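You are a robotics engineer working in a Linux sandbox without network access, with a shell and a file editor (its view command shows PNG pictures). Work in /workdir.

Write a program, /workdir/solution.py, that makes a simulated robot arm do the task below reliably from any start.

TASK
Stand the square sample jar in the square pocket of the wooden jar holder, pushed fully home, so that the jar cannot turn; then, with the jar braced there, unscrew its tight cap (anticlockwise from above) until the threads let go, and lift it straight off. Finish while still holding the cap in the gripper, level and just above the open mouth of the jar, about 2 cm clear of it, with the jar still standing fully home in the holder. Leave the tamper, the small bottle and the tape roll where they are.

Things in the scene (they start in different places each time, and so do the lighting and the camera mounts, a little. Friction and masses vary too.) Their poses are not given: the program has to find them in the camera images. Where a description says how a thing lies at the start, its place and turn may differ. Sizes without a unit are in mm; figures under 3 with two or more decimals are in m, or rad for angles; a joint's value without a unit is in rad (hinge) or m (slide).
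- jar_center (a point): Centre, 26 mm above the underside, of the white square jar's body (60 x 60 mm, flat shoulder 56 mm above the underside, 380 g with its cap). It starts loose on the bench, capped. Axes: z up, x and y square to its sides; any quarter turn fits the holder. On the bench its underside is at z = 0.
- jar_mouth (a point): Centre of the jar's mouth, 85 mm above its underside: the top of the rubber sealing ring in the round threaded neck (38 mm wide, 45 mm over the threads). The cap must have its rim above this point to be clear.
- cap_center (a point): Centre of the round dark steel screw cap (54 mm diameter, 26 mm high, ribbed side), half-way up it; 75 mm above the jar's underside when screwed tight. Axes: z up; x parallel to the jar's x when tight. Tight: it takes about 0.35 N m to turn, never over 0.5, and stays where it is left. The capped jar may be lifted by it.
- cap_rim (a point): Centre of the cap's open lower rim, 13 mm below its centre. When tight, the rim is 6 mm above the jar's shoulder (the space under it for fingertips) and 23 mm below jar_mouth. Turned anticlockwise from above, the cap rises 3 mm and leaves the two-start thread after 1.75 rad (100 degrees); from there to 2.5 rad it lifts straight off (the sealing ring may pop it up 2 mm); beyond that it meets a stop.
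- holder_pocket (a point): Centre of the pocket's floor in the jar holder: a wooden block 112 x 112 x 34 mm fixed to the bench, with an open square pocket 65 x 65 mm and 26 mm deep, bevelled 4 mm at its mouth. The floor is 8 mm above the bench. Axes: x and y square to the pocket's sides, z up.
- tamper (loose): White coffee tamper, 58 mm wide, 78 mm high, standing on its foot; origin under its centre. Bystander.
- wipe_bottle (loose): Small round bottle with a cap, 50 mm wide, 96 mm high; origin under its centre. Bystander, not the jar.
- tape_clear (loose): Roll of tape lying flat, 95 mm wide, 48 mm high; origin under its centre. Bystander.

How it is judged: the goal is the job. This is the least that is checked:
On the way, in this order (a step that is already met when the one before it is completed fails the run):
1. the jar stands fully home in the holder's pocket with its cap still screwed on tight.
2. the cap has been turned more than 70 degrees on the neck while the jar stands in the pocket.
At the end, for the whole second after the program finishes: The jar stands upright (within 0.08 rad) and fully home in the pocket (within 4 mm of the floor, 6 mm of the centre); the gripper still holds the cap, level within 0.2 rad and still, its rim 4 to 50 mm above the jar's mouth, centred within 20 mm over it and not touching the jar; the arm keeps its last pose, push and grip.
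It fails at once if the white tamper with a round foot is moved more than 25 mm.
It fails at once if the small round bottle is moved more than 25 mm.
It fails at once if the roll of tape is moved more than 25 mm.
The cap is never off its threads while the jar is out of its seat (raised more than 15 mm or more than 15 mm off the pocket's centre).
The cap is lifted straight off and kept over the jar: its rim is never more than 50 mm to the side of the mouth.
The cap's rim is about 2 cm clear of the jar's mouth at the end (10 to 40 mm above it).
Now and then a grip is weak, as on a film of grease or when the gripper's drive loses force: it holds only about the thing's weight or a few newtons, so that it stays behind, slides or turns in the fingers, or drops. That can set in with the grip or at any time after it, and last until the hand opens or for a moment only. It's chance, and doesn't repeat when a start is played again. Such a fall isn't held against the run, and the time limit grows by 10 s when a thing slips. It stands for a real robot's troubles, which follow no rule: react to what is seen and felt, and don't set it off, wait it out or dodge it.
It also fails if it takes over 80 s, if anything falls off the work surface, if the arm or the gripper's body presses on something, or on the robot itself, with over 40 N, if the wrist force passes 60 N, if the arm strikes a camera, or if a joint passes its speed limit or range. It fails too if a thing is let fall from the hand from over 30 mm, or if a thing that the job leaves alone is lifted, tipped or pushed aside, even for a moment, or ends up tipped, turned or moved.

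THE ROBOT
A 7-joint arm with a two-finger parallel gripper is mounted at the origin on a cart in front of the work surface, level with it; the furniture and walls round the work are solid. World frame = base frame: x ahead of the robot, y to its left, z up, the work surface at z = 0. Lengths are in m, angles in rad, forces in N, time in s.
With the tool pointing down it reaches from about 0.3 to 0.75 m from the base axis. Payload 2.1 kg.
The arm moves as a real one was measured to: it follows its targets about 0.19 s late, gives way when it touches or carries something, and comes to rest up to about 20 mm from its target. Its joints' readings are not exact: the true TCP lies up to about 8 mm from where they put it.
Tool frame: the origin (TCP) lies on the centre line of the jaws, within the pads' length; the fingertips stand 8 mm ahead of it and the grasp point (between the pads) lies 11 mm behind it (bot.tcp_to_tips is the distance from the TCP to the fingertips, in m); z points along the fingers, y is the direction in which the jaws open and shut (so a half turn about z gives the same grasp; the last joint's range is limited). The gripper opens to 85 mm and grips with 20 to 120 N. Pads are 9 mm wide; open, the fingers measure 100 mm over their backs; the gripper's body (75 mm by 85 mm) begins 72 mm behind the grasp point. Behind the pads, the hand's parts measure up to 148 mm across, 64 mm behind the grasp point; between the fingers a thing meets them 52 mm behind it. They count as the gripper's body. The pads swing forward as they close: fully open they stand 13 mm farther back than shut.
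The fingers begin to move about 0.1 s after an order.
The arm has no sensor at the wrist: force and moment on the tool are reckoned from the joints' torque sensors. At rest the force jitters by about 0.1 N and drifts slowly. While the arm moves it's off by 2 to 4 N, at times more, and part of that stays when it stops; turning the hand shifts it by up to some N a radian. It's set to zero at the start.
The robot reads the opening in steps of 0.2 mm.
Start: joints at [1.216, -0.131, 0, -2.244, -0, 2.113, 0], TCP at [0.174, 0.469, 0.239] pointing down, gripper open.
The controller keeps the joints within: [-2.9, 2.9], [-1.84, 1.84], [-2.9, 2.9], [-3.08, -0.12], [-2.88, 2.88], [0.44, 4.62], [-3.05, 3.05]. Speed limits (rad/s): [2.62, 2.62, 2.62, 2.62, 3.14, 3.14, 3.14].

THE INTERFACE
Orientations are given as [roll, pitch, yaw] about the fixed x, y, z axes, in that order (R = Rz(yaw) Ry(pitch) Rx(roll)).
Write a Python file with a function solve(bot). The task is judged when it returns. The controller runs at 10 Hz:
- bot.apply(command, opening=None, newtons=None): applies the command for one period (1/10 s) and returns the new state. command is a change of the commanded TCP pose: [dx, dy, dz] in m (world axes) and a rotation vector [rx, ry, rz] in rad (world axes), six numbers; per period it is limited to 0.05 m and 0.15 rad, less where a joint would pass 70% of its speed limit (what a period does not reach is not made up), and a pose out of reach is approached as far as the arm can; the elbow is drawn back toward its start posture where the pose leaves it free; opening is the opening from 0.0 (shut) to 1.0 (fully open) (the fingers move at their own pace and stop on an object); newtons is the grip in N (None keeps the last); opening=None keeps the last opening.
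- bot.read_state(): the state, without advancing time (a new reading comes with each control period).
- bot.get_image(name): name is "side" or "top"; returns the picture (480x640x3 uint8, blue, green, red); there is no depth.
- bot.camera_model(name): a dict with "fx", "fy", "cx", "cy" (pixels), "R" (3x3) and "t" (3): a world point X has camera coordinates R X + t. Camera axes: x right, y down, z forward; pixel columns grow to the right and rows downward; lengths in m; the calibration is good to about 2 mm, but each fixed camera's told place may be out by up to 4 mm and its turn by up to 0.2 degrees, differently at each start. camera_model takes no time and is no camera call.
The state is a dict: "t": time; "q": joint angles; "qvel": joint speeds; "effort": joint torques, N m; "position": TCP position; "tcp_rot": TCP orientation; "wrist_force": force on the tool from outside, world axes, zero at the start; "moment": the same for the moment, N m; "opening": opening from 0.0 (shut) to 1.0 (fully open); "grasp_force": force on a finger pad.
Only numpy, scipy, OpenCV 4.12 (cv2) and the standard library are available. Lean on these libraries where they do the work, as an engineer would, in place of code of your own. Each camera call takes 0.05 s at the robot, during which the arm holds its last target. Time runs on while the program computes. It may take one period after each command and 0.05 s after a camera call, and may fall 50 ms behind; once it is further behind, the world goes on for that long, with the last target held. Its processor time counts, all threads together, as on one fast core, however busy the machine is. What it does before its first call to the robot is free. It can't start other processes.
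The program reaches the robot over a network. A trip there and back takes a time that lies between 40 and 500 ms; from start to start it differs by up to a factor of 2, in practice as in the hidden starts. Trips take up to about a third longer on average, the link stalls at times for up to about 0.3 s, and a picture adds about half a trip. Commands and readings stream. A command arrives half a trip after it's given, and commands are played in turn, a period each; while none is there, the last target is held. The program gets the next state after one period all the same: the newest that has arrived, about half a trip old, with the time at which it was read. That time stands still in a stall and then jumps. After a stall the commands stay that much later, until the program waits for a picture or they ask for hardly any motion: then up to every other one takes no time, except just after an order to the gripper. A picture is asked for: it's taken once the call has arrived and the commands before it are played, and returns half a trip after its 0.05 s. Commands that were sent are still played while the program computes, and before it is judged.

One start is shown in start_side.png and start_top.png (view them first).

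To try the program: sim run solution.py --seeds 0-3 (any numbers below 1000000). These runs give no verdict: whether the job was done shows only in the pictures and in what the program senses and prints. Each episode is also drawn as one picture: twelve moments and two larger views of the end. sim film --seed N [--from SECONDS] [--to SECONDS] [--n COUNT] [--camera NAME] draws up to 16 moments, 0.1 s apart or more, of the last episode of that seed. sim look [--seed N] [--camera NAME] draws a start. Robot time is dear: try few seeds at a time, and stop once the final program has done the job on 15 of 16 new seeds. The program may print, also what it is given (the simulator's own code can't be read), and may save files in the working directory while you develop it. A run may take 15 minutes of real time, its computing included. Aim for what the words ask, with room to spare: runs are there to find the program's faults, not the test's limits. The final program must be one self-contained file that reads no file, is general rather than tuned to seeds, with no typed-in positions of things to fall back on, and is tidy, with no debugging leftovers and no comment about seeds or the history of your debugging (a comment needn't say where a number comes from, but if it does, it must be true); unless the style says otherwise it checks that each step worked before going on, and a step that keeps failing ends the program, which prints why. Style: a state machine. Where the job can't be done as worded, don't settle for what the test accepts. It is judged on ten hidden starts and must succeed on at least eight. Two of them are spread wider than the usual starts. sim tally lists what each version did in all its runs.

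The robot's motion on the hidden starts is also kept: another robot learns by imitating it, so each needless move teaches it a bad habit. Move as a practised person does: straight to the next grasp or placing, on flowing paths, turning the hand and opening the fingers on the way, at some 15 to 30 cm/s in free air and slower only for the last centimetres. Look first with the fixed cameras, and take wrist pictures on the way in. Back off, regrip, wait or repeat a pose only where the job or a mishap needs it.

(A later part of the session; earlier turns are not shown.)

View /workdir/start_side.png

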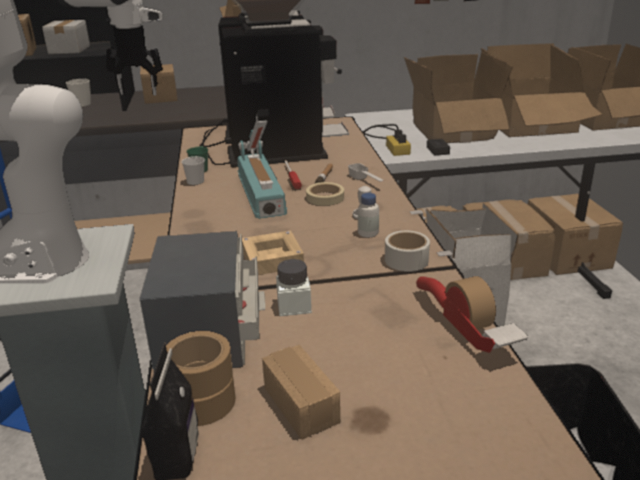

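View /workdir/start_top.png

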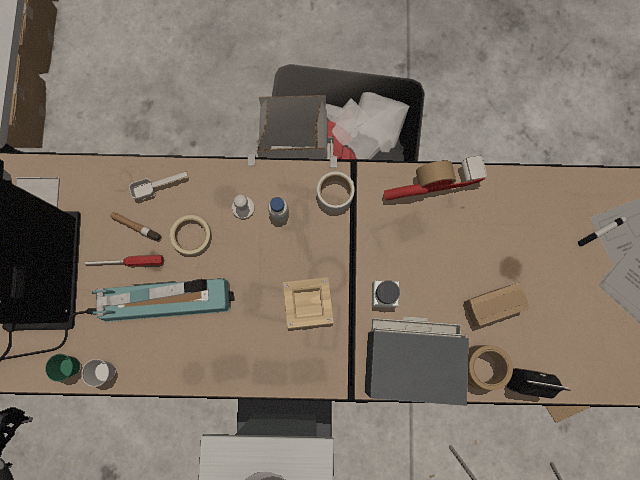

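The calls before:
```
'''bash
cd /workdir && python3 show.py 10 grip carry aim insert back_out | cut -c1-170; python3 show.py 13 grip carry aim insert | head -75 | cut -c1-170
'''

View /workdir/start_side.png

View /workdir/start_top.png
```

```text
grip    5.05 g  511 -253  109 -0.08 |e   0.4   0.8   0.8  0.01 |s  -1  -0   0 |rp  0.3  0.1 |F -1.4  0.7 -1.0 |M  0.09 -0.30 -0.27 t7 -0.30 | 85.1 0
grip    5.14 g  511 -253  105 -0.08 |e   0.5   0.7   4.5  0.01 |s  -1   0   0 |rp  0.3  0.1 |F -1.6  0.5 -1.0 |M  0.09 -0.30 -0.27 t7 -0.28 | 85.1 0
grip    5.25 g  511 -253  100 -0.08 |e   0.9   1.0   9.7  0.01 |s  -1   0   0 |rp  0.3  0.0 |F -1.6  0.6 -1.0 |M  0.12 -0.33 -0.28 t7 0.01 | 85.1 0
grip    5.35 g  511 -253   94 -0.08 |e   1.4   1.3  15.0  0.01 |s  -1   0   0 |rp  0.4 -0.0 |F -1.3  0.8 -1.2 |M  0.10 -0.31 -0.28 t7 0.24 | 85.1 0
grip    5.45 g  511 -253   88 -0.08 |e   1.9   1.5  19.8  0.00 |s  -1   1  -0 |rp  0.4 -0.2 |F -0.6  1.2 -0.4 |M -0.01 -0.18 -0.25 t7 0.18 | 85.1 0
grip    5.55 g  511 -253   82 -0.08 |e   2.0   1.7  22.2 -0.00 |s  -0   1  -0 |rp  0.4 -0.3 |F -1.7  1.0 -0.1 |M -0.03 -0.24 -0.35 t7 0.01 | 85.1 0
grip    5.64 g  511 -253   77 -0.08 |e   1.8   1.7  22.2 -0.00 |s  -0   1  -0 |rp  0.5 -0.4 |F -2.2  1.4  1.6 |M -0.25 -0.07 -0.43 t7 -0.03 | 85.1 0
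grip    5.75 g  511 -253   75 -0.08 |e   1.3   1.6  17.7 -0.00 |s   0   1  -0 |rp  0.4 -0.3 |F -2.0  0.2  0.8 |M -0.08 -0.14 -0.30 t7 0.05 | 85.1 0
grip    5.85 g  511 -253   75 -0.08 |e   0.9   1.3  11.6 -0.00 |s   0   2  -0 |rp  0.4 -0.3 |F -0.8  0.6 -0.4 |M -0.00 -0.14 -0.19 t7 0.21 | 85.1 0
grip    5.95 g  511 -253   75 -0.08 |e   0.3   0.8   5.8 -0.00 |s   0   2  -0 |rp  0.3 -0.1 |F  1.0  1.8 -0.6 |M -0.10  0.04 -0.10 t7 0.41 | 85.1 0
grip    6.05 g  511 -253   75 -0.08 |e  -0.5  -0.2   1.6  0.00 |s   0   2  -0 |rp -0.0  0.1 |F  1.4  1.6 -1.0 |M -0.05  0.02 -0.05 t7 0.44 | 85.1 0
grip    6.15 g  511 -253   75 -0.08 |e  -1.0  -0.7  -0.3  0.00 |s   0   2  -0 |rp -0.2  0.3 |F  1.1  1.0 -1.1 |M -0.01 -0.00 -0.01 t7 0.45 | 80.3 0
grip    6.25 g  511 -253   75 -0.08 |e  -1.1  -0.8  -0.7  0.00 |s   0   2  -0 |rp -0.3  0.3 |F  0.7  1.8 -0.9 |M -0.05 -0.06 -0.14 t7 0.28 | 65.4 0
grip    6.35 g  511 -253   75 -0.08 |e  -0.7  -1.3  -0.3  0.00 |s   0   2  -0 |rp -0.3  0.2 |F -3.5  3.0  8.0 |M  0.29  1.18 -0.11 t7 0.35 | 51.4 69
carry   6.73 g  511 -253   76 -0.08 |e  -1.0  -0.7  -0.5  0.00 |s   0   2  -0 |rp -0.3  0.1 |F  0.5  1.5  0.3 |M -0.30 -0.02 -0.18 t7 0.30 | 49.6 115
carry   6.83 g  511 -253   81 -0.08 |e  -0.9  -0.6  -5.5  0.00 |s   0   2  -0 |rp -0.2  0.1 |F  0.7  1.7  0.2 |M -0.30 -0.01 -0.18 t7 0.25 | 49.6 115
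carry   6.93 g  511 -253   91 -0.08 |e  -0.6  -0.7 -15.7  0.00 |s   0   2  -0 |rp -0.3  0.1 |F  0.6  1.4 -0.9 |M -0.32 -0.01 -0.17 t7 0.24 | 49.6 115
carry   7.03 g  510 -251  105 -0.08 |e  -0.2  -3.0 -29.2  0.00 |s   0   2  -0 |rp -0.3  0.1 |F  0.1  1.5 -3.6 |M -0.15  0.07 -0.16 t7 0.24 | 49.6 115
carry   7.13 g  510 -243  118 -0.08 |e   0.6 -11.0 -40.6 -0.00 |s   0   2  -0 |rp -0.4  0.1 |F  0.6  1.0 -4.4 |M -0.10 -0.01 -0.06 t7 0.40 | 49.6 115
carry   7.23 g  509 -228  126 -0.08 |e   0.6 -26.2 -43.5 -0.00 |s   0   2  -0 |rp -0.3  0.4 |F  0.8  1.0 -5.3 |M -0.06  0.03 -0.04 t7 0.43 | 49.6 115
carry   7.33 g  508 -206  129 -0.07 |e   1.3 -46.6 -37.5 -0.01 |s   0   2  -0 |rp -0.4  0.6 |F  0.6  0.7 -3.5 |M -0.33  0.11 -0.14 t7 0.31 | 49.6 115
carry   7.43 g  507 -182  130 -0.07 |e   3.0 -64.4 -23.2 -0.01 |s   0   2  -0 |rp -0.3  0.6 |F -0.8 -0.7 -3.6 |M -0.20  0.04 -0.10 t7 0.41 | 49.6 115
carry   7.53 g  506 -161  130 -0.06 |e   6.5 -74.9  -9.1 -0.01 |s   0   2  -0 |rp -0.2  0.4 |F -1.1 -0.8 -2.9 |M -0.13 -0.26 -0.23 t7 0.28 | 49.6 115
carry   7.62 g  505 -144  130 -0.06 |e   9.2 -76.7   0.1 -0.01 |s   0   2  -0 |rp -0.1  0.2 |F -0.9 -0.7 -3.7 |M -0.03 -0.36 -0.24 t7 0.13 | 49.6 115
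carry   7.73 g  505 -131  129 -0.06 |e   9.6 -64.0   5.4 -0.01 |s   0   2  -0 |rp -0.1  0.2 |F  1.9 -0.8 -2.3 |M -0.05  0.13  0.27 t7 0.71 | 49.6 115
carry   7.83 g  504 -124  127 -0.06 |e   7.4 -45.4   7.5 -0.01 |s   0   2  -0 |rp  0.0  0.6 |F  0.7  0.8 -4.5 |M  0.19 -0.13  0.03 t7 0.48 | 49.6 115
carry   7.92 g  504 -122  124 -0.06 |e   5.1 -27.5   9.2 -0.00 |s   0   2  -0 |rp -0.1  0.8 |F -0.2  1.5 -3.0 |M  0.06  0.06 -0.08 t7 0.27 | 49.6 115
carry   8.03 g  504 -121  121 -0.06 |e   3.9 -10.7  10.0  0.00 |s   0   2  -0 |rp -0.3  0.6 |F  0.1  1.4 -3.2 |M  0.15 -0.00  0.00 t7 0.39 | 49.6 115
carry   8.13 g  504 -121  120 -0.06 |e   2.3  -1.5   9.4  0.00 |s   0   2  -0 |rp -0.3  0.5 |F -0.2  2.2 -3.6 |M  0.08 -0.02 -0.13 t7 0.30 | 49.6 115
carry   8.23 g  504 -121  120 -0.06 |e   0.8   1.8   7.4  0.00 |s   0   2   0 |rp -0.3  0.4 |F  0.0  1.8 -2.8 |M -0.09  0.09 -0.12 t7 0.29 | 49.6 115
insert  8.63 g  505 -121  116 -0.06 |e  -2.2   1.4   7.0  0.00 |s   0   2   0 |rp -0.4  0.2 |F  0.4  1.5 -1.4 |M -0.42  0.30 -0.12 t7 -0.05 | 49.6 115
insert  8.73 g  505 -121  112 -0.06 |e  -2.2   1.1  11.0  0.00 |s   0   2   1 |rp -0.4  0.2 |F  0.5  1.7 -1.5 |M -0.42  0.28 -0.16 t7 -0.12 | 49.6 115
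insert  8.83 g  505 -121  108 -0.06 |e  -2.1   1.0  15.0  0.00 |s   0   2   1 |rp -0.4  0.1 |F  0.1  1.7 -1.6 |M -0.38  0.24 -0.18 t7 -0.36 | 49.6 115
insert  8.93 g  505 -121  104 -0.06 |e  -1.6   0.3  17.6  0.00 |s   0   1   0 |rp -0.4  0.0 |F -0.0  1.1 -0.9 |M -0.39  0.29 -0.12 t7 -0.68 | 49.6 115
insert  9.03 g  505 -121  101 -0.06 |e  -1.0  -0.7  16.2  0.00 |s   0   1   0 |rp -0.4 -0.1 |F  0.8  0.4 -1.3 |M -0.29  0.31  0.05 t7 -0.36 | 49.6 115
insert  9.13 g  505 -121   98 -0.06 |e  -0.8  -1.3  14.5  0.00 |s   0   0   0 |rp -0.4 -0.0 |F  0.6 -0.9 -2.6 |M -0.04  0.18  0.18 t7 -0.21 | 49.6 115
insert  9.23 g  505 -121   97 -0.06 |e   0.1  -1.2  11.2  0.00 |s  -0  -0   0 |rp -0.4 -0.2 |F -1.2 -0.3  4.6 |M  0.17  0.51  0.10 t7 -0.21 | 49.6 116
insert  9.33 g  505 -121   97 -0.06 |e   0.9  -1.4  11.5  0.00 |s  -0   0   0 |rp -0.4 -0.3 |F -1.2 -0.8  2.4 |M  0.15  0.36  0.09 t7 -0.26 | 49.6 116
insert  9.43 g  505 -121   97 -0.06 |e   1.1  -1.5  11.5  0.00 |s  -0   0   0 |rp -0.4 -0.4 |F -1.3 -0.5  2.2 |M  0.14  0.36  0.08 t7 -0.31 | 49.6 116
insert  9.53 g  505 -121   97 -0.06 |e   1.1  -1.5  11.5  0.00 |s  -0   0   0 |rp -0.4 -0.4 |F -1.1 -0.5  2.1 |M  0.15  0.29  0.09 t7 -0.34 | 49.6 116
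insert  9.63 g  505 -121   97 -0.06 |e   1.1  -1.5  11.5  0.00 |s  -0   0   0 |rp -0.3 -0.4 |F -1.0 -0.1  2.0 |M  0.18  0.23  0.05 t7 -0.36 | 49.6 116
insert  9.73 g  505 -121   97 -0.06 |e   1.1  -1.5  11.5  0.00 |s  -0   0   0 |rp -0.3 -0.4 |F -1.2 -0.2  2.1 |M  0.15  0.27  0.04 t7 -0.33 | 49.6 116
insert  9.82 g  505 -121   97 -0.06 |e   1.1  -1.5  11.5  0.00 |s  -0   0   0 |rp -0.3 -0.4 |F -1.3 -0.3  2.1 |M  0.13  0.26  0.03 t7 -0.29 | 49.6 116
back_o  9.93 g  506 -123  109 -0.06 |e   0.2   0.2  -1.2  0.00 |s  -0   0   0 |rp -0.3 -0.4 |F -1.5 -0.4  2.1 |M  0.12  0.27  0.02 t7 -0.34 | 49.6 116
back_o 10.03 g  505 -123  113 -0.06 |e   0.6   0.6  -4.9  0.00 |s  -0   0   0 |rp -0.3 -0.4 |F -1.4 -0.3  2.3 |M  0.11  0.27  0.02 t7 -0.43 | 49.6 116
back_o 10.13 g  505 -124  117 -0.06 |e   1.1   1.1  -9.0  0.00 |s  -0   0   0 |rp -0.3 -0.4 |F -1.4 -0.4  1.4 |M  0.08  0.28  0.01 t7 -0.10 | 49.6 116
back_o 10.23 g  505 -124  119 -0.06 |e   1.7   0.7 -10.0  0.00 |s  -0   0   0 |rp -0.3 -0.5 |F  0.9 -0.3 -5.1 |M  0.24 -0.44  0.03 t7 -0.34 | 49.6 115
back_o 10.32 g  505 -124  120 -0.06 |e   1.8   0.3  -9.6 -0.00 |s  -0   0   0 |rp -0.3 -0.5 |F  0.5  0.3 -5.8 |M  0.20 -0.19  0.01 t7 -0.47 | 49.6 115
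back_o 10.43 g  505 -124  120 -0.06 |e   0.5   0.1  -6.7 -0.00 |s  -0   0   0 |rp -0.2 -0.0 |F -0.4  1.1 -6.1 |M  0.18 -0.26 -0.21 t7 -0.58 | 49.6 115
insert 10.83 g  504 -124  116 -0.06 |e   1.0  -1.0   6.5 -0.00 |s  -0   0   0 |rp -0.1 -0.0 |F  0.1  0.8 -5.2 |M  0.10 -0.16 -0.09 t7 -0.52 | 49.6 115
insert 10.93 g  504 -124  112 -0.06 |e   0.9  -0.8  10.5 -0.00 |s  -0   0   0 |rp -0.1 -0.0 |F -0.1  0.7 -4.6 |M  0.09 -0.16 -0.10 t7 -0.55 | 49.6 115
insert 11.03 g  504 -124  108 -0.06 |e   0.9  -0.7  14.5 -0.00 |s  -0  -0   0 |rp -0.1 -0.0 |F -0.4  0.6 -4.7 |M  0.10 -0.16 -0.12 t7 -0.56 | 49.6 115
insert 11.13 g  504 -124  104 -0.06 |e   0.6  -0.6  18.0 -0.00 |s  -0  -0  -0 |rp -0.1  0.0 |F  0.2  0.9 -3.8 |M -0.01 -0.12 -0.11 t7 -0.58 | 49.6 115
insert 11.23 g  504 -124  102 -0.06 |e  -0.3  -0.2  17.5  0.00 |s  -0  -0   0 |rp -0.1  0.2 |F  0.2  0.4 -4.2 |M  0.12 -0.09 -0.03 t7 -0.47 | 49.6 115
insert 11.33 g  504 -124   99 -0.06 |e  -0.2  -0.1  15.0  0.00 |s   0  -0   0 |rp -0.1 -0.0 |F  0.2  0.6 -3.5 |M -0.05 -0.00 -0.06 t7 -0.44 | 49.6 115
insert 11.43 g  504 -124   97 -0.06 |e  -0.2   0.1  11.7  0.00 |s   0  -0   0 |rp -0.0 -0.1 |F -1.4  2.4  6.2 |M  0.40  0.41 -0.04 t7 -0.46 | 49.6 116
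insert 11.53 g  504 -124   97 -0.06 |e   1.2   0.4  11.5  0.00 |s   0  -0   0 |rp -0.0 -0.3 |F -0.7  0.5  4.3 |M -0.19  0.48 -0.02 t7 -0.48 | 49.6 116
insert 11.63 g  504 -124   97 -0.06 |e   1.3   0.2  11.5  0.00 |s   0  -0   0 |rp -0.0 -0.3 |F -1.1  1.1  5.2 |M -0.00  0.56 -0.03 t7 -0.45 | 49.6 116
insert 11.73 g  504 -124   97 -0.06 |e   1.3   0.3  11.5  0.00 |s   0  -0   0 |rp -0.0 -0.3 |F -1.1  0.9  4.8 |M -0.01  0.56 -0.02 t7 -0.48 | 49.6 116
insert 11.83 g  504 -124   97 -0.06 |e   1.3   0.2  11.5  0.00 |s   0  -0   0 |rp -0.0 -0.3 |F -1.2  1.3  5.0 |M  0.02  0.56 -0.04 t7 -0.44 | 49.6 116
insert 11.93 g  504 -124   97 -0.06 |e   1.3   0.2  11.5  0.00 |s   0  -0   0 |rp -0.0 -0.3 |F -1.3  1.3  4.9 |M -0.00  0.56 -0.05 t7 -0.40 | 49.6 116
insert 12.03 g  504 -124   97 -0.06 |e   1.3   0.2  11.5  0.00 |s   0  -0   0 |rp -0.0 -0.3 |F -1.1  1.2  4.9 |M -0.00  0.56 -0.04 t7 -0.45 | 49.6 116
insert 12.13 g  504 -124   97 -0.06 |e   1.3   0.2  11.5  0.00 |s   0  -0   0 |rp -0.0 -0.3 |F -1.1  1.4  4.8 |M -0.03  0.56 -0.04 t7 -0.46 | 49.6 116
back_o 12.23 g  505 -123  109 -0.06 |e   0.1  -0.6  -1.1  0.00 |s   0  -0   0 |rp -0.0 -0.4 |F -1.2  1.1  4.9 |M -0.01  0.58 -0.04 t7 -0.45 | 49.6 116
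back_o 12.33 g  505 -122  113 -0.06 |e   0.4  -2.3  -4.5  0.00 |s   0  -0   0 |rp -0.0 -0.4 |F -1.4  1.1  4.8 |M -0.00  0.56 -0.04 t7 -0.49 | 49.6 116
back_o 12.43 g  505 -120  117 -0.06 |e   0.7  -4.3  -8.3  0.00 |s   0  -0   0 |rp -0.0 -0.4 |F -1.3  0.4  3.2 |M -0.25  0.60 -0.01 t7 -0.13 | 49.6 116
back_o 12.53 g  505 -118  119 -0.06 |e   1.3  -5.8  -9.6 -0.00 |s   0  -0   0 |rp -0.0 -0.5 |F -0.1  0.4 -3.3 |M -0.13 -0.06 -0.13 t7 -0.05 | 49.6 115
back_o 12.63 g  505 -118  120 -0.06 |e   1.4  -5.0  -9.3  0.00 |s   0  -0   0 |rp -0.0 -0.4 |F  0.2  0.4 -4.4 |M -0.05 -0.06 -0.06 t7 0.45 | 49.6 115
back_o 12.72 g  505 -118  120 -0.06 |e   0.5  -2.5  -7.1  0.00 |s   0  -0   0 |rp  0.1 -0.0 |F  0.2  0.4 -4.5 |M  0.02 -0.00 -0.04 t7 0.44 | 49.6 115
back_o 12.83 g  505 -118  120 -0.06 |e   0.8   0.6  -2.8  0.00 |s  -0   0  -0 |rp  0.2  0.1 |F  0.5  0.5 -3.3 |M -0.03  0.07  0.02 t7 0.44 | 49.6 115
back_o 12.93 g  505 -118  120 -0.06 |e   1.2   2.2   0.5  0.00 |s   0   0  -0 |rp  0.2  0.1 |F  0.9  0.5 -3.0 |M -0.03  0.09  0.07 t7 0.53 | 49.6 115
back_o 12.96 g  505 -118  120 -0.06 |e   1.3   2.3   1.1  0.00 |s   0   1   0 |rp  0.2  0.1 |F  0.7  0.4 -2.8 |M -0.03  0.10  0.07 t7 0.52 | 49.6 115
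back_o 13.13 g  505 -118  120 -0.06 |e   1.4   2.4   2.7  0.00 |s  -0   1   0 |rp  0.2 -0.0 |F  0.2  0.6 -3.4 |M -0.09  0.03 -0.05 t7 0.32 | 49.6 115
back_o 13.23 g  505 -118  120 -0.06 |e   1.4   2.4   2.7  0.00 |s  -0   1   0 |rp  0.2 -0.0 |F  0.3  0.6 -3.3 |M -0.09  0.07 -0.04 t7 0.36 | 49.6 115
back_o 13.33 g  505 -118  120 -0.06 |e   1.4   2.2   2.7  0.00 |s  -0   1   0 |rp  0.2 -0.0 |F  0.1  0.8 -3.6 |M -0.05  0.03 -0.05 t7 0.41 | 49.6 115
insert 13.81 g  505 -118  116 -0.06 |e  -0.6   0.2   5.6 -0.00 |s  -0   1   0 |rp  0.1  0.1 |F  0.5  1.1 -2.6 |M -0.27  0.19 -0.07 t7 0.34 | 49.6 115
insert 13.91 g  505 -118  112 -0.06 |e  -0.5   0.2   9.6 -0.00 |s   0   1   0 |rp  0.1  0.1 |F  0.8  1.2 -2.3 |M -0.28  0.20 -0.06 t7 0.30 | 49.6 115
insert 14.01 g  505 -118  108 -0.06 |e  -0.5   0.2  13.5 -0.00 |s   0   1   1 |rp  0.1  0.1 |F  0.7  1.1 -2.2 |M -0.28  0.21 -0.05 t7 0.35 | 49.6 115
insert 14.11 g  505 -118  104 -0.06 |e  -0.5   0.1  16.3 -0.00 |s   0   1   1 |rp  0.0 -0.0 |F  0.8  1.5 -2.2 |M -0.25  0.20 -0.06 t7 0.37 | 49.6 115
insert 14.21 g  505 -118  100 -0.06 |e  -0.4   0.1  16.7 -0.00 |s   0   1   1 |rp  0.0 -0.1 |F  1.0  1.7 -2.5 |M -0.28  0.21 -0.08 t7 0.31 | 49.6 115
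insert 14.31 g  505 -118   97 -0.06 |e  -0.5   0.1  15.2 -0.00 |s   0   1   1 |rp -0.0 -0.1 |F -1.0  3.0 -3.0 |M -0.33 -0.04 -0.48 t7 -0.00 | 49.6 115
insert 14.41 g  505 -118   97 -0.06 |e  -0.6   0.0  10.2 -0.00 |s   0   1   1 |rp -0.0 -0.1 |F -1.1  2.0 -3.6 |M -0.19 -0.08 -0.36 t7 0.13 | 49.6 115
insert 14.51 g  505 -118   97 -0.06 |e  -0.7   0.0   5.6 -0.00 |s  -0   1   1 |rp -0.0 -0.0 |F -0.7  1.3 -3.5 |M -0.15 -0.02 -0.21 t7 0.23 | 49.6 115
insert 14.61 g  505 -118   91 -0.06 |e  -0.9   0.0   7.8 -0.00 |s  -0   1   1 |rp -0.0  0.0 |F -0.4  1.3 -4.3 |M -0.10 -0.07 -0.22 t7 0.26 | 49.6 115
insert 14.71 g  505 -118   85 -0.06 |e  -1.0   0.0  11.5 -0.00 |s  -0   1   1 |rp  0.0  0.1 |F -0.5  2.0 -4.2 |M -0.18 -0.08 -0.34 t7 0.02 | 49.6 115
insert 14.81 g  505 -118   82 -0.06 |e  -1.0   0.0  13.7 -0.00 |s  -0   1   1 |rp  0.0  0.1 |F -0.8  2.5 -4.1 |M -0.19 -0.10 -0.40 t7 0.05 | 49.6 115
insert 14.91 g  505 -118   82 -0.06 |e  -0.6  -0.1  12.0 -0.00 |s  -0   1   1 |rp -0.0  0.0 |F -0.1  1.9 -3.3 |M -0.14 -0.16 -0.30 t7 0.07 | 49.6 115
insert 15.00 g  505 -118   82 -0.06 |e  -1.5   0.1   6.9 -0.00 |s  -0   1   1 |rp -0.0  0.1 |F -0.1  2.1 -3.8 |M -0.11 -0.20 -0.32 t7 0.11 | 49.6 115
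insert 15.11 g  505 -118   82 -0.06 |e  -2.2   0.2  -1.2 -0.00 |s  -0   1   1 |rp -0.0  0.2 |F -1.0  3.8 11.9 |M  0.26  0.56 -0.16 t7 0.29 | 49.6 117
insert 15.21 g  505 -118   82 -0.06 |e  -1.7   0.1  -0.5 -0.00 |s  -0   1   1 |rp -0.0  0.1 |F -2.6  2.8 11.6 |M  0.09  0.86 -0.16 t7 0.24 | 49.6 117
insert 15.31 g  505 -118   82 -0.06 |e  -1.6   0.1  -0.4 -0.00 |s  -0   1   1 |rp -0.0  0.1 |F -2.4  2.8 11.3 |M  0.09  0.77 -0.18 t7 0.25 | 49.6 117
insert 15.41 g  505 -118   82 -0.06 |e  -1.6   0.1  -0.4 -0.00 |s  -0   1   1 |rp -0.0  0.1 |F -1.9  2.7 10.7 |M  0.10  0.62 -0.18 t7 0.27 | 49.6 117
grip    5.07 g  541 -225  109 -0.10 |e  -0.2   2.1   0.7  0.01 |s  -0  -1   0 |rp  0.2  0.1 |F  2.9  3.3  0.4 |M  0.05  0.05 -0.53 t7 -0.70 | 85.1 0
grip    5.16 g  541 -225  105 -0.10 |e   0.5   2.1   4.6  0.01 |s  -0  -1   0 |rp  0.2  0.0 |F  3.1  3.1  0.6 |M  0.04  0.05 -0.51 t7 -0.70 | 85.1 0
grip    5.27 g  540 -226  100 -0.10 |e   1.3   2.3   9.8  0.01 |s  -0  -1   0 |rp  0.2  0.0 |F  2.7  3.3  0.6 |M  0.05  0.05 -0.51 t7 -0.59 | 85.1 0
grip    5.35 g  540 -226   94 -0.10 |e   1.8   2.8  15.1  0.01 |s  -0  -0   0 |rp  0.2 -0.0 |F  2.8  3.3  0.7 |M  0.06  0.06 -0.51 t7 -0.32 | 85.1 0
grip    5.47 g  540 -226   89 -0.10 |e   2.5   2.9  20.1  0.01 |s  -0   0   0 |rp  0.3 -0.1 |F  2.8  3.2  1.1 |M  0.06  0.06 -0.50 t7 -0.21 | 85.1 0
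grip    5.57 g  540 -226   83 -0.10 |e   3.1   2.5  23.5  0.01 |s   0   1   0 |rp  0.4 -0.2 |F  3.5  2.4  1.4 |M  0.05  0.10 -0.40 t7 -0.35 | 85.1 0
grip    5.66 g  540 -226   77 -0.10 |e   3.2   2.0  24.5  0.00 |s  -1   1   0 |rp  0.5 -0.3 |F  3.3  2.9  1.1 |M  0.05  0.07 -0.47 t7 -0.56 | 85.1 0
grip    5.76 g  540 -226   74 -0.10 |e   2.2   1.9  21.0  0.00 |s  -1   2   0 |rp  0.5 -0.3 |F  4.8  3.3  1.1 |M  0.05  0.13 -0.54 t7 -0.60 | 85.1 0
grip    5.86 g  540 -226   74 -0.10 |e   1.1   1.7  15.0  0.00 |s  -0   2   0 |rp  0.5 -0.3 |F  3.8  3.6  1.6 |M  0.07  0.20 -0.59 t7 -0.49 | 85.1 0
grip    5.96 g  540 -226   74 -0.10 |e   0.6   1.4   8.8  0.00 |s  -0   2   0 |rp  0.5 -0.2 |F  2.1  4.4  1.2 |M  0.08  0.17 -0.69 t7 -0.17 | 85.1 0
grip    6.06 g  540 -226   74 -0.10 |e   0.1   0.3   3.7  0.00 |s  -0   1   0 |rp  0.2 -0.0 |F  3.4  3.4  1.4 |M  0.06  0.17 -0.55 t7 -0.14 | 85.1 0
grip    6.17 g  540 -226   74 -0.10 |e  -0.7  -0.6   0.2  0.00 |s  -0   1   0 |rp -0.2  0.2 |F  2.6  4.6  1.6 |M  0.07  0.23 -0.69 t7 -0.22 | 85.1 0
grip    6.26 g  540 -226   74 -0.10 |e  -0.9  -0.7  -0.9  0.00 |s  -0   1   0 |rp -0.3  0.3 |F  2.2  5.1  2.3 |M  0.08  0.33 -0.75 t7 -0.33 | 85.1 0
grip    6.37 g  540 -226   74 -0.10 |e  -0.6  -0.4  -1.3  0.00 |s  -0   1   0 |rp -0.3  0.3 |F  2.6  4.7  2.6 |M  0.09  0.33 -0.72 t7 -0.26 | 71.6 0
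grip    6.47 g  540 -226   74 -0.10 |e  -0.5  -0.3  -1.7 -0.00 |s  -0   1   0 |rp -0.2  0.3 |F  2.8  4.6  2.6 |M  0.10  0.35 -0.72 t7 -0.34 | 56.7 0
carry   6.78 g  540 -226   75 -0.10 |e  -0.4   0.1  -1.8 -0.00 |s  -0   1   0 |rp -0.1  0.2 |F  3.0  3.8  0.5 |M -0.01  0.05 -0.59 t7 -0.18 | 49.3 115
carry   7.02 g  540 -226   80 -0.10 |e  -0.4   0.0  -6.7  0.00 |s  -0   1   0 |rp -0.1  0.1 |F  3.0  3.7  0.6 |M -0.02  0.08 -0.57 t7 -0.14 | 49.3 115
carry   7.12 g  540 -225   90 -0.10 |e  -0.4  -0.4 -16.9  0.00 |s  -0   1   0 |rp -0.1  0.1 |F  3.2  3.6  0.4 |M -0.03  0.07 -0.57 t7 -0.07 | 49.3 115
carry   7.21 g  541 -222  104 -0.10 |e  -1.1  -3.6 -30.3 -0.00 |s  -0   1   0 |rp -0.1  0.1 |F  3.3  3.2 -1.7 |M -0.05  0.03 -0.54 t7 -0.05 | 49.3 115
carry   7.32 g  543 -213  116 -0.09 |e  -3.4 -12.7 -41.9 -0.00 |s  -0   1   0 |rp -0.2  0.1 |F  2.9  3.4 -3.7 |M  0.07  0.10 -0.55 t7 -0.16 | 49.3 115
carry   7.41 g  548 -197  123 -0.09 |e  -8.0 -28.9 -46.8 -0.00 |s  -0   1   0 |rp -0.2  0.2 |F  3.1  3.1 -4.7 |M  0.04 -0.01 -0.51 t7 -0.05 | 49.3 115
carry   7.52 g  554 -175  126 -0.09 |e -14.1 -49.6 -41.1 -0.00 |s  -0   1   0 |rp -0.3  0.5 |F  3.4  2.6 -4.4 |M  0.01  0.11 -0.48 t7 -0.07 | 49.3 115
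carry   7.61 g  560 -151  127 -0.09 |e -18.6 -70.4 -29.8 -0.01 |s  -0   1   0 |rp -0.3  0.6 |F  3.5  1.0 -4.2 |M -0.09 -0.02 -0.35 t7 0.10 | 49.3 115
carry   7.71 g  567 -127  127 -0.09 |e -21.9 -85.6 -15.9 -0.01 |s  -0   1   0 |rp -0.2  0.4 |F  2.9  2.0 -3.7 |M -0.12 -0.00 -0.46 t7 0.03 | 49.3 115
carry   7.82 g  574 -104  127 -0.08 |e -23.4 -92.3  -3.4 -0.01 |s  -0   1   0 |rp  0.0  0.2 |F  2.9  3.0 -2.7 |M -0.10  0.10 -0.65 t7 -0.20 | 49.3 115
carry   7.91 g  580  -82  127 -0.08 |e -23.5 -94.6   3.1 -0.01 |s  -0   1   0 |rp  0.1 -0.0 |F  2.1  0.7 -2.2 |M -0.08  0.10 -0.28 t7 0.15 | 49.3 115
carry   8.02 g  585  -63  127 -0.08 |e -20.9 -85.5   5.4 -0.01 |s  -0   1   0 |rp  0.1 -0.1 |F  3.9  1.8 -3.3 |M  0.01 -0.06 -0.35 t7 0.11 | 49.3 115
carry   8.10 g  589  -48  127 -0.08 |e -20.0 -77.2   5.2 -0.01 |s  -0   1   0 |rp  0.2 -0.0 |F  2.0  1.5 -1.7 |M  0.08  0.27 -0.24 t7 0.17 | 49.3 115
carry   8.21 g  592  -39  125 -0.08 |e -17.7 -58.7   5.9 -0.01 |s  -0   1   0 |rp  0.1  0.1 |F  3.5  2.5 -3.1 |M  0.12  0.00 -0.32 t7 0.05 | 49.3 115
carry   8.32 g  593  -34  123 -0.07 |e -15.5 -39.4   8.3 -0.00 |s  -0   1   0 |rp -0.0  0.1 |F  4.9  3.9 -3.0 |M  0.17  0.04 -0.50 t7 -0.15 | 49.3 115
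carry   8.41 g  594  -32  120 -0.07 |e -14.1 -24.4  11.0 -0.00 |s  -0   1   0 |rp -0.2  0.1 |F  5.2  2.7 -3.7 |M  0.18  0.01 -0.28 t7 0.14 | 49.3 115
carry   8.52 g  594  -32  118 -0.07 |e -12.4 -10.3  12.1 -0.00 |s  -0   1   0 |rp -0.3  0.1 |F  3.9  2.9 -3.4 |M  0.20  0.08 -0.29 t7 0.13 | 49.3 115
carry   8.62 g  594  -32  117 -0.07 |e  -9.5  -2.6  11.0  0.00 |s  -0   1   0 |rp -0.3  0.1 |F  3.4  2.6 -3.2 |M  0.18  0.08 -0.27 t7 0.15 | 49.3 115
carry   8.71 g  594  -32  117 -0.07 |e  -6.0   0.5   8.4  0.00 |s  -1   1   0 |rp -0.3  0.1 |F  3.3  1.5 -2.5 |M  0.15  0.13 -0.17 t7 0.27 | 49.3 115
insert  9.19 g  594  -32  113 -0.07 |e  -0.6   0.7   2.5  0.00 |s  -2   2   1 |rp -0.3  0.2 |F  3.5  2.4 -3.1 |M  0.04  0.09 -0.38 t7 0.07 | 49.3 115
insert  9.30 g  594  -32  109 -0.07 |e  -0.2   0.7   6.8  0.00 |s  -2   2   1 |rp -0.3  0.2 |F  3.5  2.0 -3.6 |M  0.05  0.04 -0.32 t7 0.14 | 49.3 115
insert  9.40 g  594  -32  105 -0.07 |e   0.0   0.7  11.0  0.00 |s  -2   2   1 |rp -0.3  0.1 |F  3.3  2.2 -3.7 |M  0.06 -0.02 -0.34 t7 0.01 | 49.3 115
insert  9.49 g  594  -32  101 -0.07 |e   0.2   0.6  14.5  0.00 |s  -2   2   1 |rp -0.3  0.1 |F  3.0  2.3 -3.3 |M  0.07  0.05 -0.33 t7 -0.32 | 49.3 115
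insert  9.60 g  594  -32   97 -0.07 |e   0.8  -0.2  16.1 -0.00 |s  -1   2   1 |rp -0.3  0.0 |F  3.7  2.3 -2.9 |M  0.07  0.06 -0.36 t7 -0.82 | 49.3 115
insert  9.69 g  594  -32   94 -0.07 |e   1.3  -1.4  15.6 -0.00 |s  -2   2   1 |rp -0.3  0.0 |F  4.6  1.7 -1.9 |M  0.07  0.22 -0.29 t7 -0.75 | 49.3 115
insert  9.79 g  594  -32   94 -0.07 |e   2.2  -1.9  12.6  0.00 |s  -2   1   1 |rp -0.3 -0.1 |F  2.6  2.7  4.2 |M  0.14  0.81 -0.28 t7 -0.68 | 49.3 116
insert  9.89 g  594  -32   94 -0.07 |e   2.2  -1.8  12.5  0.00 |s  -1   0   1 |rp -0.2 -0.1 |F  2.5  2.7  5.0 |M  0.11  0.85 -0.32 t7 -0.75 | 49.3 115
insert 10.00 g  594  -32   94 -0.07 |e   2.3  -1.4  12.3  0.00 |s  -1   0   1 |rp -0.2 -0.1 |F  2.3  2.9  6.0 |M  0.20  0.90 -0.29 t7 -0.68 | 49.3 116
insert 10.10 g  594  -32   94 -0.07 |e   2.4  -0.8  12.1  0.00 |s  -1   0   1 |rp -0.2 -0.2 |F  2.3  2.6  5.5 |M  0.07  0.79 -0.27 t7 -0.68 | 49.3 116
insert 10.19 g  594  -32   94 -0.07 |e   2.4  -0.4  11.9  0.00 |s  -1   0   1 |rp -0.1 -0.2 |F  2.2  2.3  5.1 |M -0.05  0.70 -0.28 t7 -0.74 | 49.3 116
insert 10.29 g  594  -32   94 -0.07 |e   2.5  -0.3  11.9  0.00 |s  -1   0   1 |rp -0.0 -0.3 |F  2.1  2.6  5.4 |M  0.01  0.74 -0.29 t7 -0.72 | 49.3 116
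insert 10.40 g  594  -32   94 -0.07 |e   2.5  -0.4  11.9  0.00 |s  -1   0   1 |rp  0.0 -0.3 |F  2.1  2.7  5.3 |M -0.01  0.74 -0.29 t7 -0.80 | 49.3 116
insert 10.50 g  594  -32   94 -0.07 |e   2.5  -0.4  11.9  0.00 |s  -1   0   1 |rp  0.0 -0.3 |F  2.0  2.6  5.4 |M -0.02  0.74 -0.29 t7 -0.73 | 49.3 116
insert 10.59 g  594  -32   94 -0.07 |e   2.5  -0.3  11.9  0.00 |s  -1   0   1 |rp  0.0 -0.3 |F  2.1  2.6  5.3 |M -0.03  0.74 -0.28 t7 -0.72 | 49.3 116
insert 10.69 g  594  -32   94 -0.07 |e   2.5  -0.4  11.9  0.00 |s  -1   0   1 |rp  0.0 -0.3 |F  2.1  2.6  5.3 |M -0.02  0.74 -0.29 t7 -0.73 | 49.3 116
insert 11.94 g  593  -35  113 -0.07 |e   0.6  -1.2   3.8 -0.00 |s  -1  -0  -0 |rp  0.0 -0.0 |F  2.6  2.0 -4.3 |M  0.04 -0.08 -0.32 t7 -0.80 | 49.3 115
insert 12.03 g  593  -35  109 -0.07 |e   0.6  -1.2   7.8 -0.00 |s  -1  -0  -0 |rp  0.0 -0.0 |F  2.7  2.0 -4.5 |M  0.04 -0.09 -0.31 t7 -0.78 | 49.3 115
insert 12.13 g  593  -35  105 -0.07 |e   0.6  -1.2  11.8 -0.00 |s  -1  -0  -0 |rp  0.0 -0.0 |F  2.7  1.9 -4.6 |M  0.03 -0.10 -0.30 t7 -0.69 | 49.3 115
insert 12.23 g  593  -35  101 -0.07 |e   0.5  -1.2  15.7 -0.00 |s  -1  -0  -0 |rp  0.0 -0.0 |F  2.9  2.0 -4.1 |M  0.03 -0.13 -0.32 t7 -0.73 | 49.3 115
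insert 12.33 g  593  -35   97 -0.07 |e  -0.7  -1.1  18.6 -0.00 |s  -1  -0  -0 |rp  0.0  0.1 |F  2.7  2.4 -3.6 |M  0.03 -0.01 -0.39 t7 -0.88 | 49.3 115
insert 12.44 g  593  -35   95 -0.07 |e  -1.3  -0.9  17.0 -0.00 |s  -0  -0  -0 |rp  0.0  0.1 |F  2.1  3.3 -3.1 |M  0.05  0.09 -0.53 t7 -0.90 | 49.3 115
insert 12.53 g  593  -35   94 -0.07 |e  -0.7  -0.8  14.2 -0.00 |s   0  -0  -0 |rp  0.0 -0.0 |F  2.3  3.1 -3.4 |M  0.05  0.06 -0.49 t7 -0.96 | 49.3 115
insert 12.63 g  593  -35   94 -0.07 |e   0.8   0.6  12.5  0.00 |s  -0  -0  -0 |rp  0.1 -0.3 |F  2.2  2.2  1.5 |M -0.14  0.36 -0.34 t7 -0.66 | 49.3 115
insert 12.73 g  593  -35   94 -0.07 |e   0.8   0.7  12.5  0.00 |s  -0  -0  -0 |rp  0.1 -0.3 |F  1.9  2.2  2.4 |M -0.08  0.46 -0.37 t7 -0.66 | 49.3 115
insert 12.83 g  593  -35   94 -0.07 |e   0.8   0.7  12.4  0.00 |s  -0  -0  -0 |rp  0.1 -0.3 |F  1.7  2.3  3.2 |M  0.02  0.49 -0.34 t7 -0.57 | 49.3 115
insert 12.93 g  593  -35   94 -0.07 |e   0.8   0.7  12.4  0.00 |s  -0  -0  -0 |rp  0.1 -0.3 |F  1.7  2.5  3.6 |M  0.04  0.55 -0.34 t7 -0.46 | 49.3 115
insert 13.03 g  593  -35   94 -0.07 |e   0.8   0.7  12.4  0.00 |s  -0  -0  -0 |rp  0.1 -0.3 |F  1.6  2.4  3.8 |M  0.04  0.56 -0.34 t7 -0.40 | 49.3 115
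insert 13.13 g  593  -35   94 -0.07 |e   0.8   0.7  12.4  0.00 |s  -0  -0  -0 |rp  0.1 -0.3 |F  1.6  2.3  3.8 |M  0.04  0.57 -0.35 t7 -0.44 | 49.3 115
insert 13.23 g  593  -35   94 -0.07 |e   0.8   0.7  12.4  0.00 |s  -0  -0  -0 |rp  0.1 -0.3 |F  1.7  2.3  3.6 |M  0.03  0.57 -0.33 t7 -0.40 | 49.3 115
insert 13.34 g  593  -35   94 -0.07 |e   0.8   0.7  12.4  0.00 |s  -0  -0  -0 |rp  0.1 -0.3 |F  1.7  2.5  3.9 |M  0.03  0.56 -0.32 t7 -0.43 | 49.3 115
insert 14.48 g  594  -29  113 -0.07 |e   0.7   1.0   5.2 -0.00 |s  -0  -0  -1 |rp  0.2 -0.0 |F  3.5  1.6 -4.8 |M  0.04 -0.13 -0.26 t7 0.22 | 49.3 115
insert 14.59 g  594  -29  109 -0.07 |e   0.7   1.0   9.2 -0.00 |s  -0  -0  -1 |rp  0.2 -0.0 |F  3.8  1.6 -5.1 |M  0.03 -0.20 -0.25 t7 0.12 | 49.3 115
insert 14.69 g  594  -29  105 -0.07 |e   0.7   1.0  13.2 -0.00 |s  -0  -0  -1 |rp  0.2 -0.0 |F  3.9  1.4 -5.1 |M  0.03 -0.22 -0.25 t7 0.19 | 49.3 115
insert 14.79 g  594  -29  101 -0.07 |e   0.7   1.0  17.2 -0.00 |s  -0  -0  -1 |rp  0.2  0.0 |F  3.8  1.2 -4.8 |M  0.02 -0.18 -0.22 t7 0.20 | 49.3 115
insert 14.90 g  594  -29   98 -0.07 |e   0.0   1.0  18.8 -0.00 |s  -0  -0  -1 |rp  0.2  0.1 |F  3.1  2.2 -4.5 |M  0.02 -0.17 -0.36 t7 0.04 | 49.3 115
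insert 14.99 g  594  -29   97 -0.07 |e  -0.2   1.0  16.6 -0.00 |s   1  -0  -1 |rp  0.2  0.1 |F  2.5  1.7 -3.8 |M  0.03 -0.10 -0.28 t7 0.18 | 49.3 115
insert 15.09 g  594  -29   94 -0.07 |e  -0.3   1.0  14.1 -0.00 |s   1  -0  -1 |rp  0.2 -0.0 |F  2.9  2.6 -3.0 |M  0.04  0.10 -0.44 t7 0.02 | 49.3 115
insert 15.20 g  594  -29   94 -0.07 |e   0.3   0.2  12.2 -0.00 |s   0  -0  -1 |rp  0.0 -0.1 |F  1.3  3.6  3.6 |M  0.18  0.52 -0.53 t7 -0.06 | 49.3 115
insert 15.28 g  594  -29   94 -0.07 |e   0.3   0.2  12.2 -0.00 |s   0  -0  -1 |rp  0.0 -0.1 |F  1.4  3.2  3.7 |M  0.12  0.53 -0.55 t7 -0.11 | 49.3 116
insert 15.40 g  594  -29   94 -0.07 |e   0.3   0.3  12.2  0.00 |s   0  -0  -1 |rp  0.0 -0.1 |F  1.3  3.5  3.9 |M  0.13  0.55 -0.54 t7 -0.10 | 49.3 116
```

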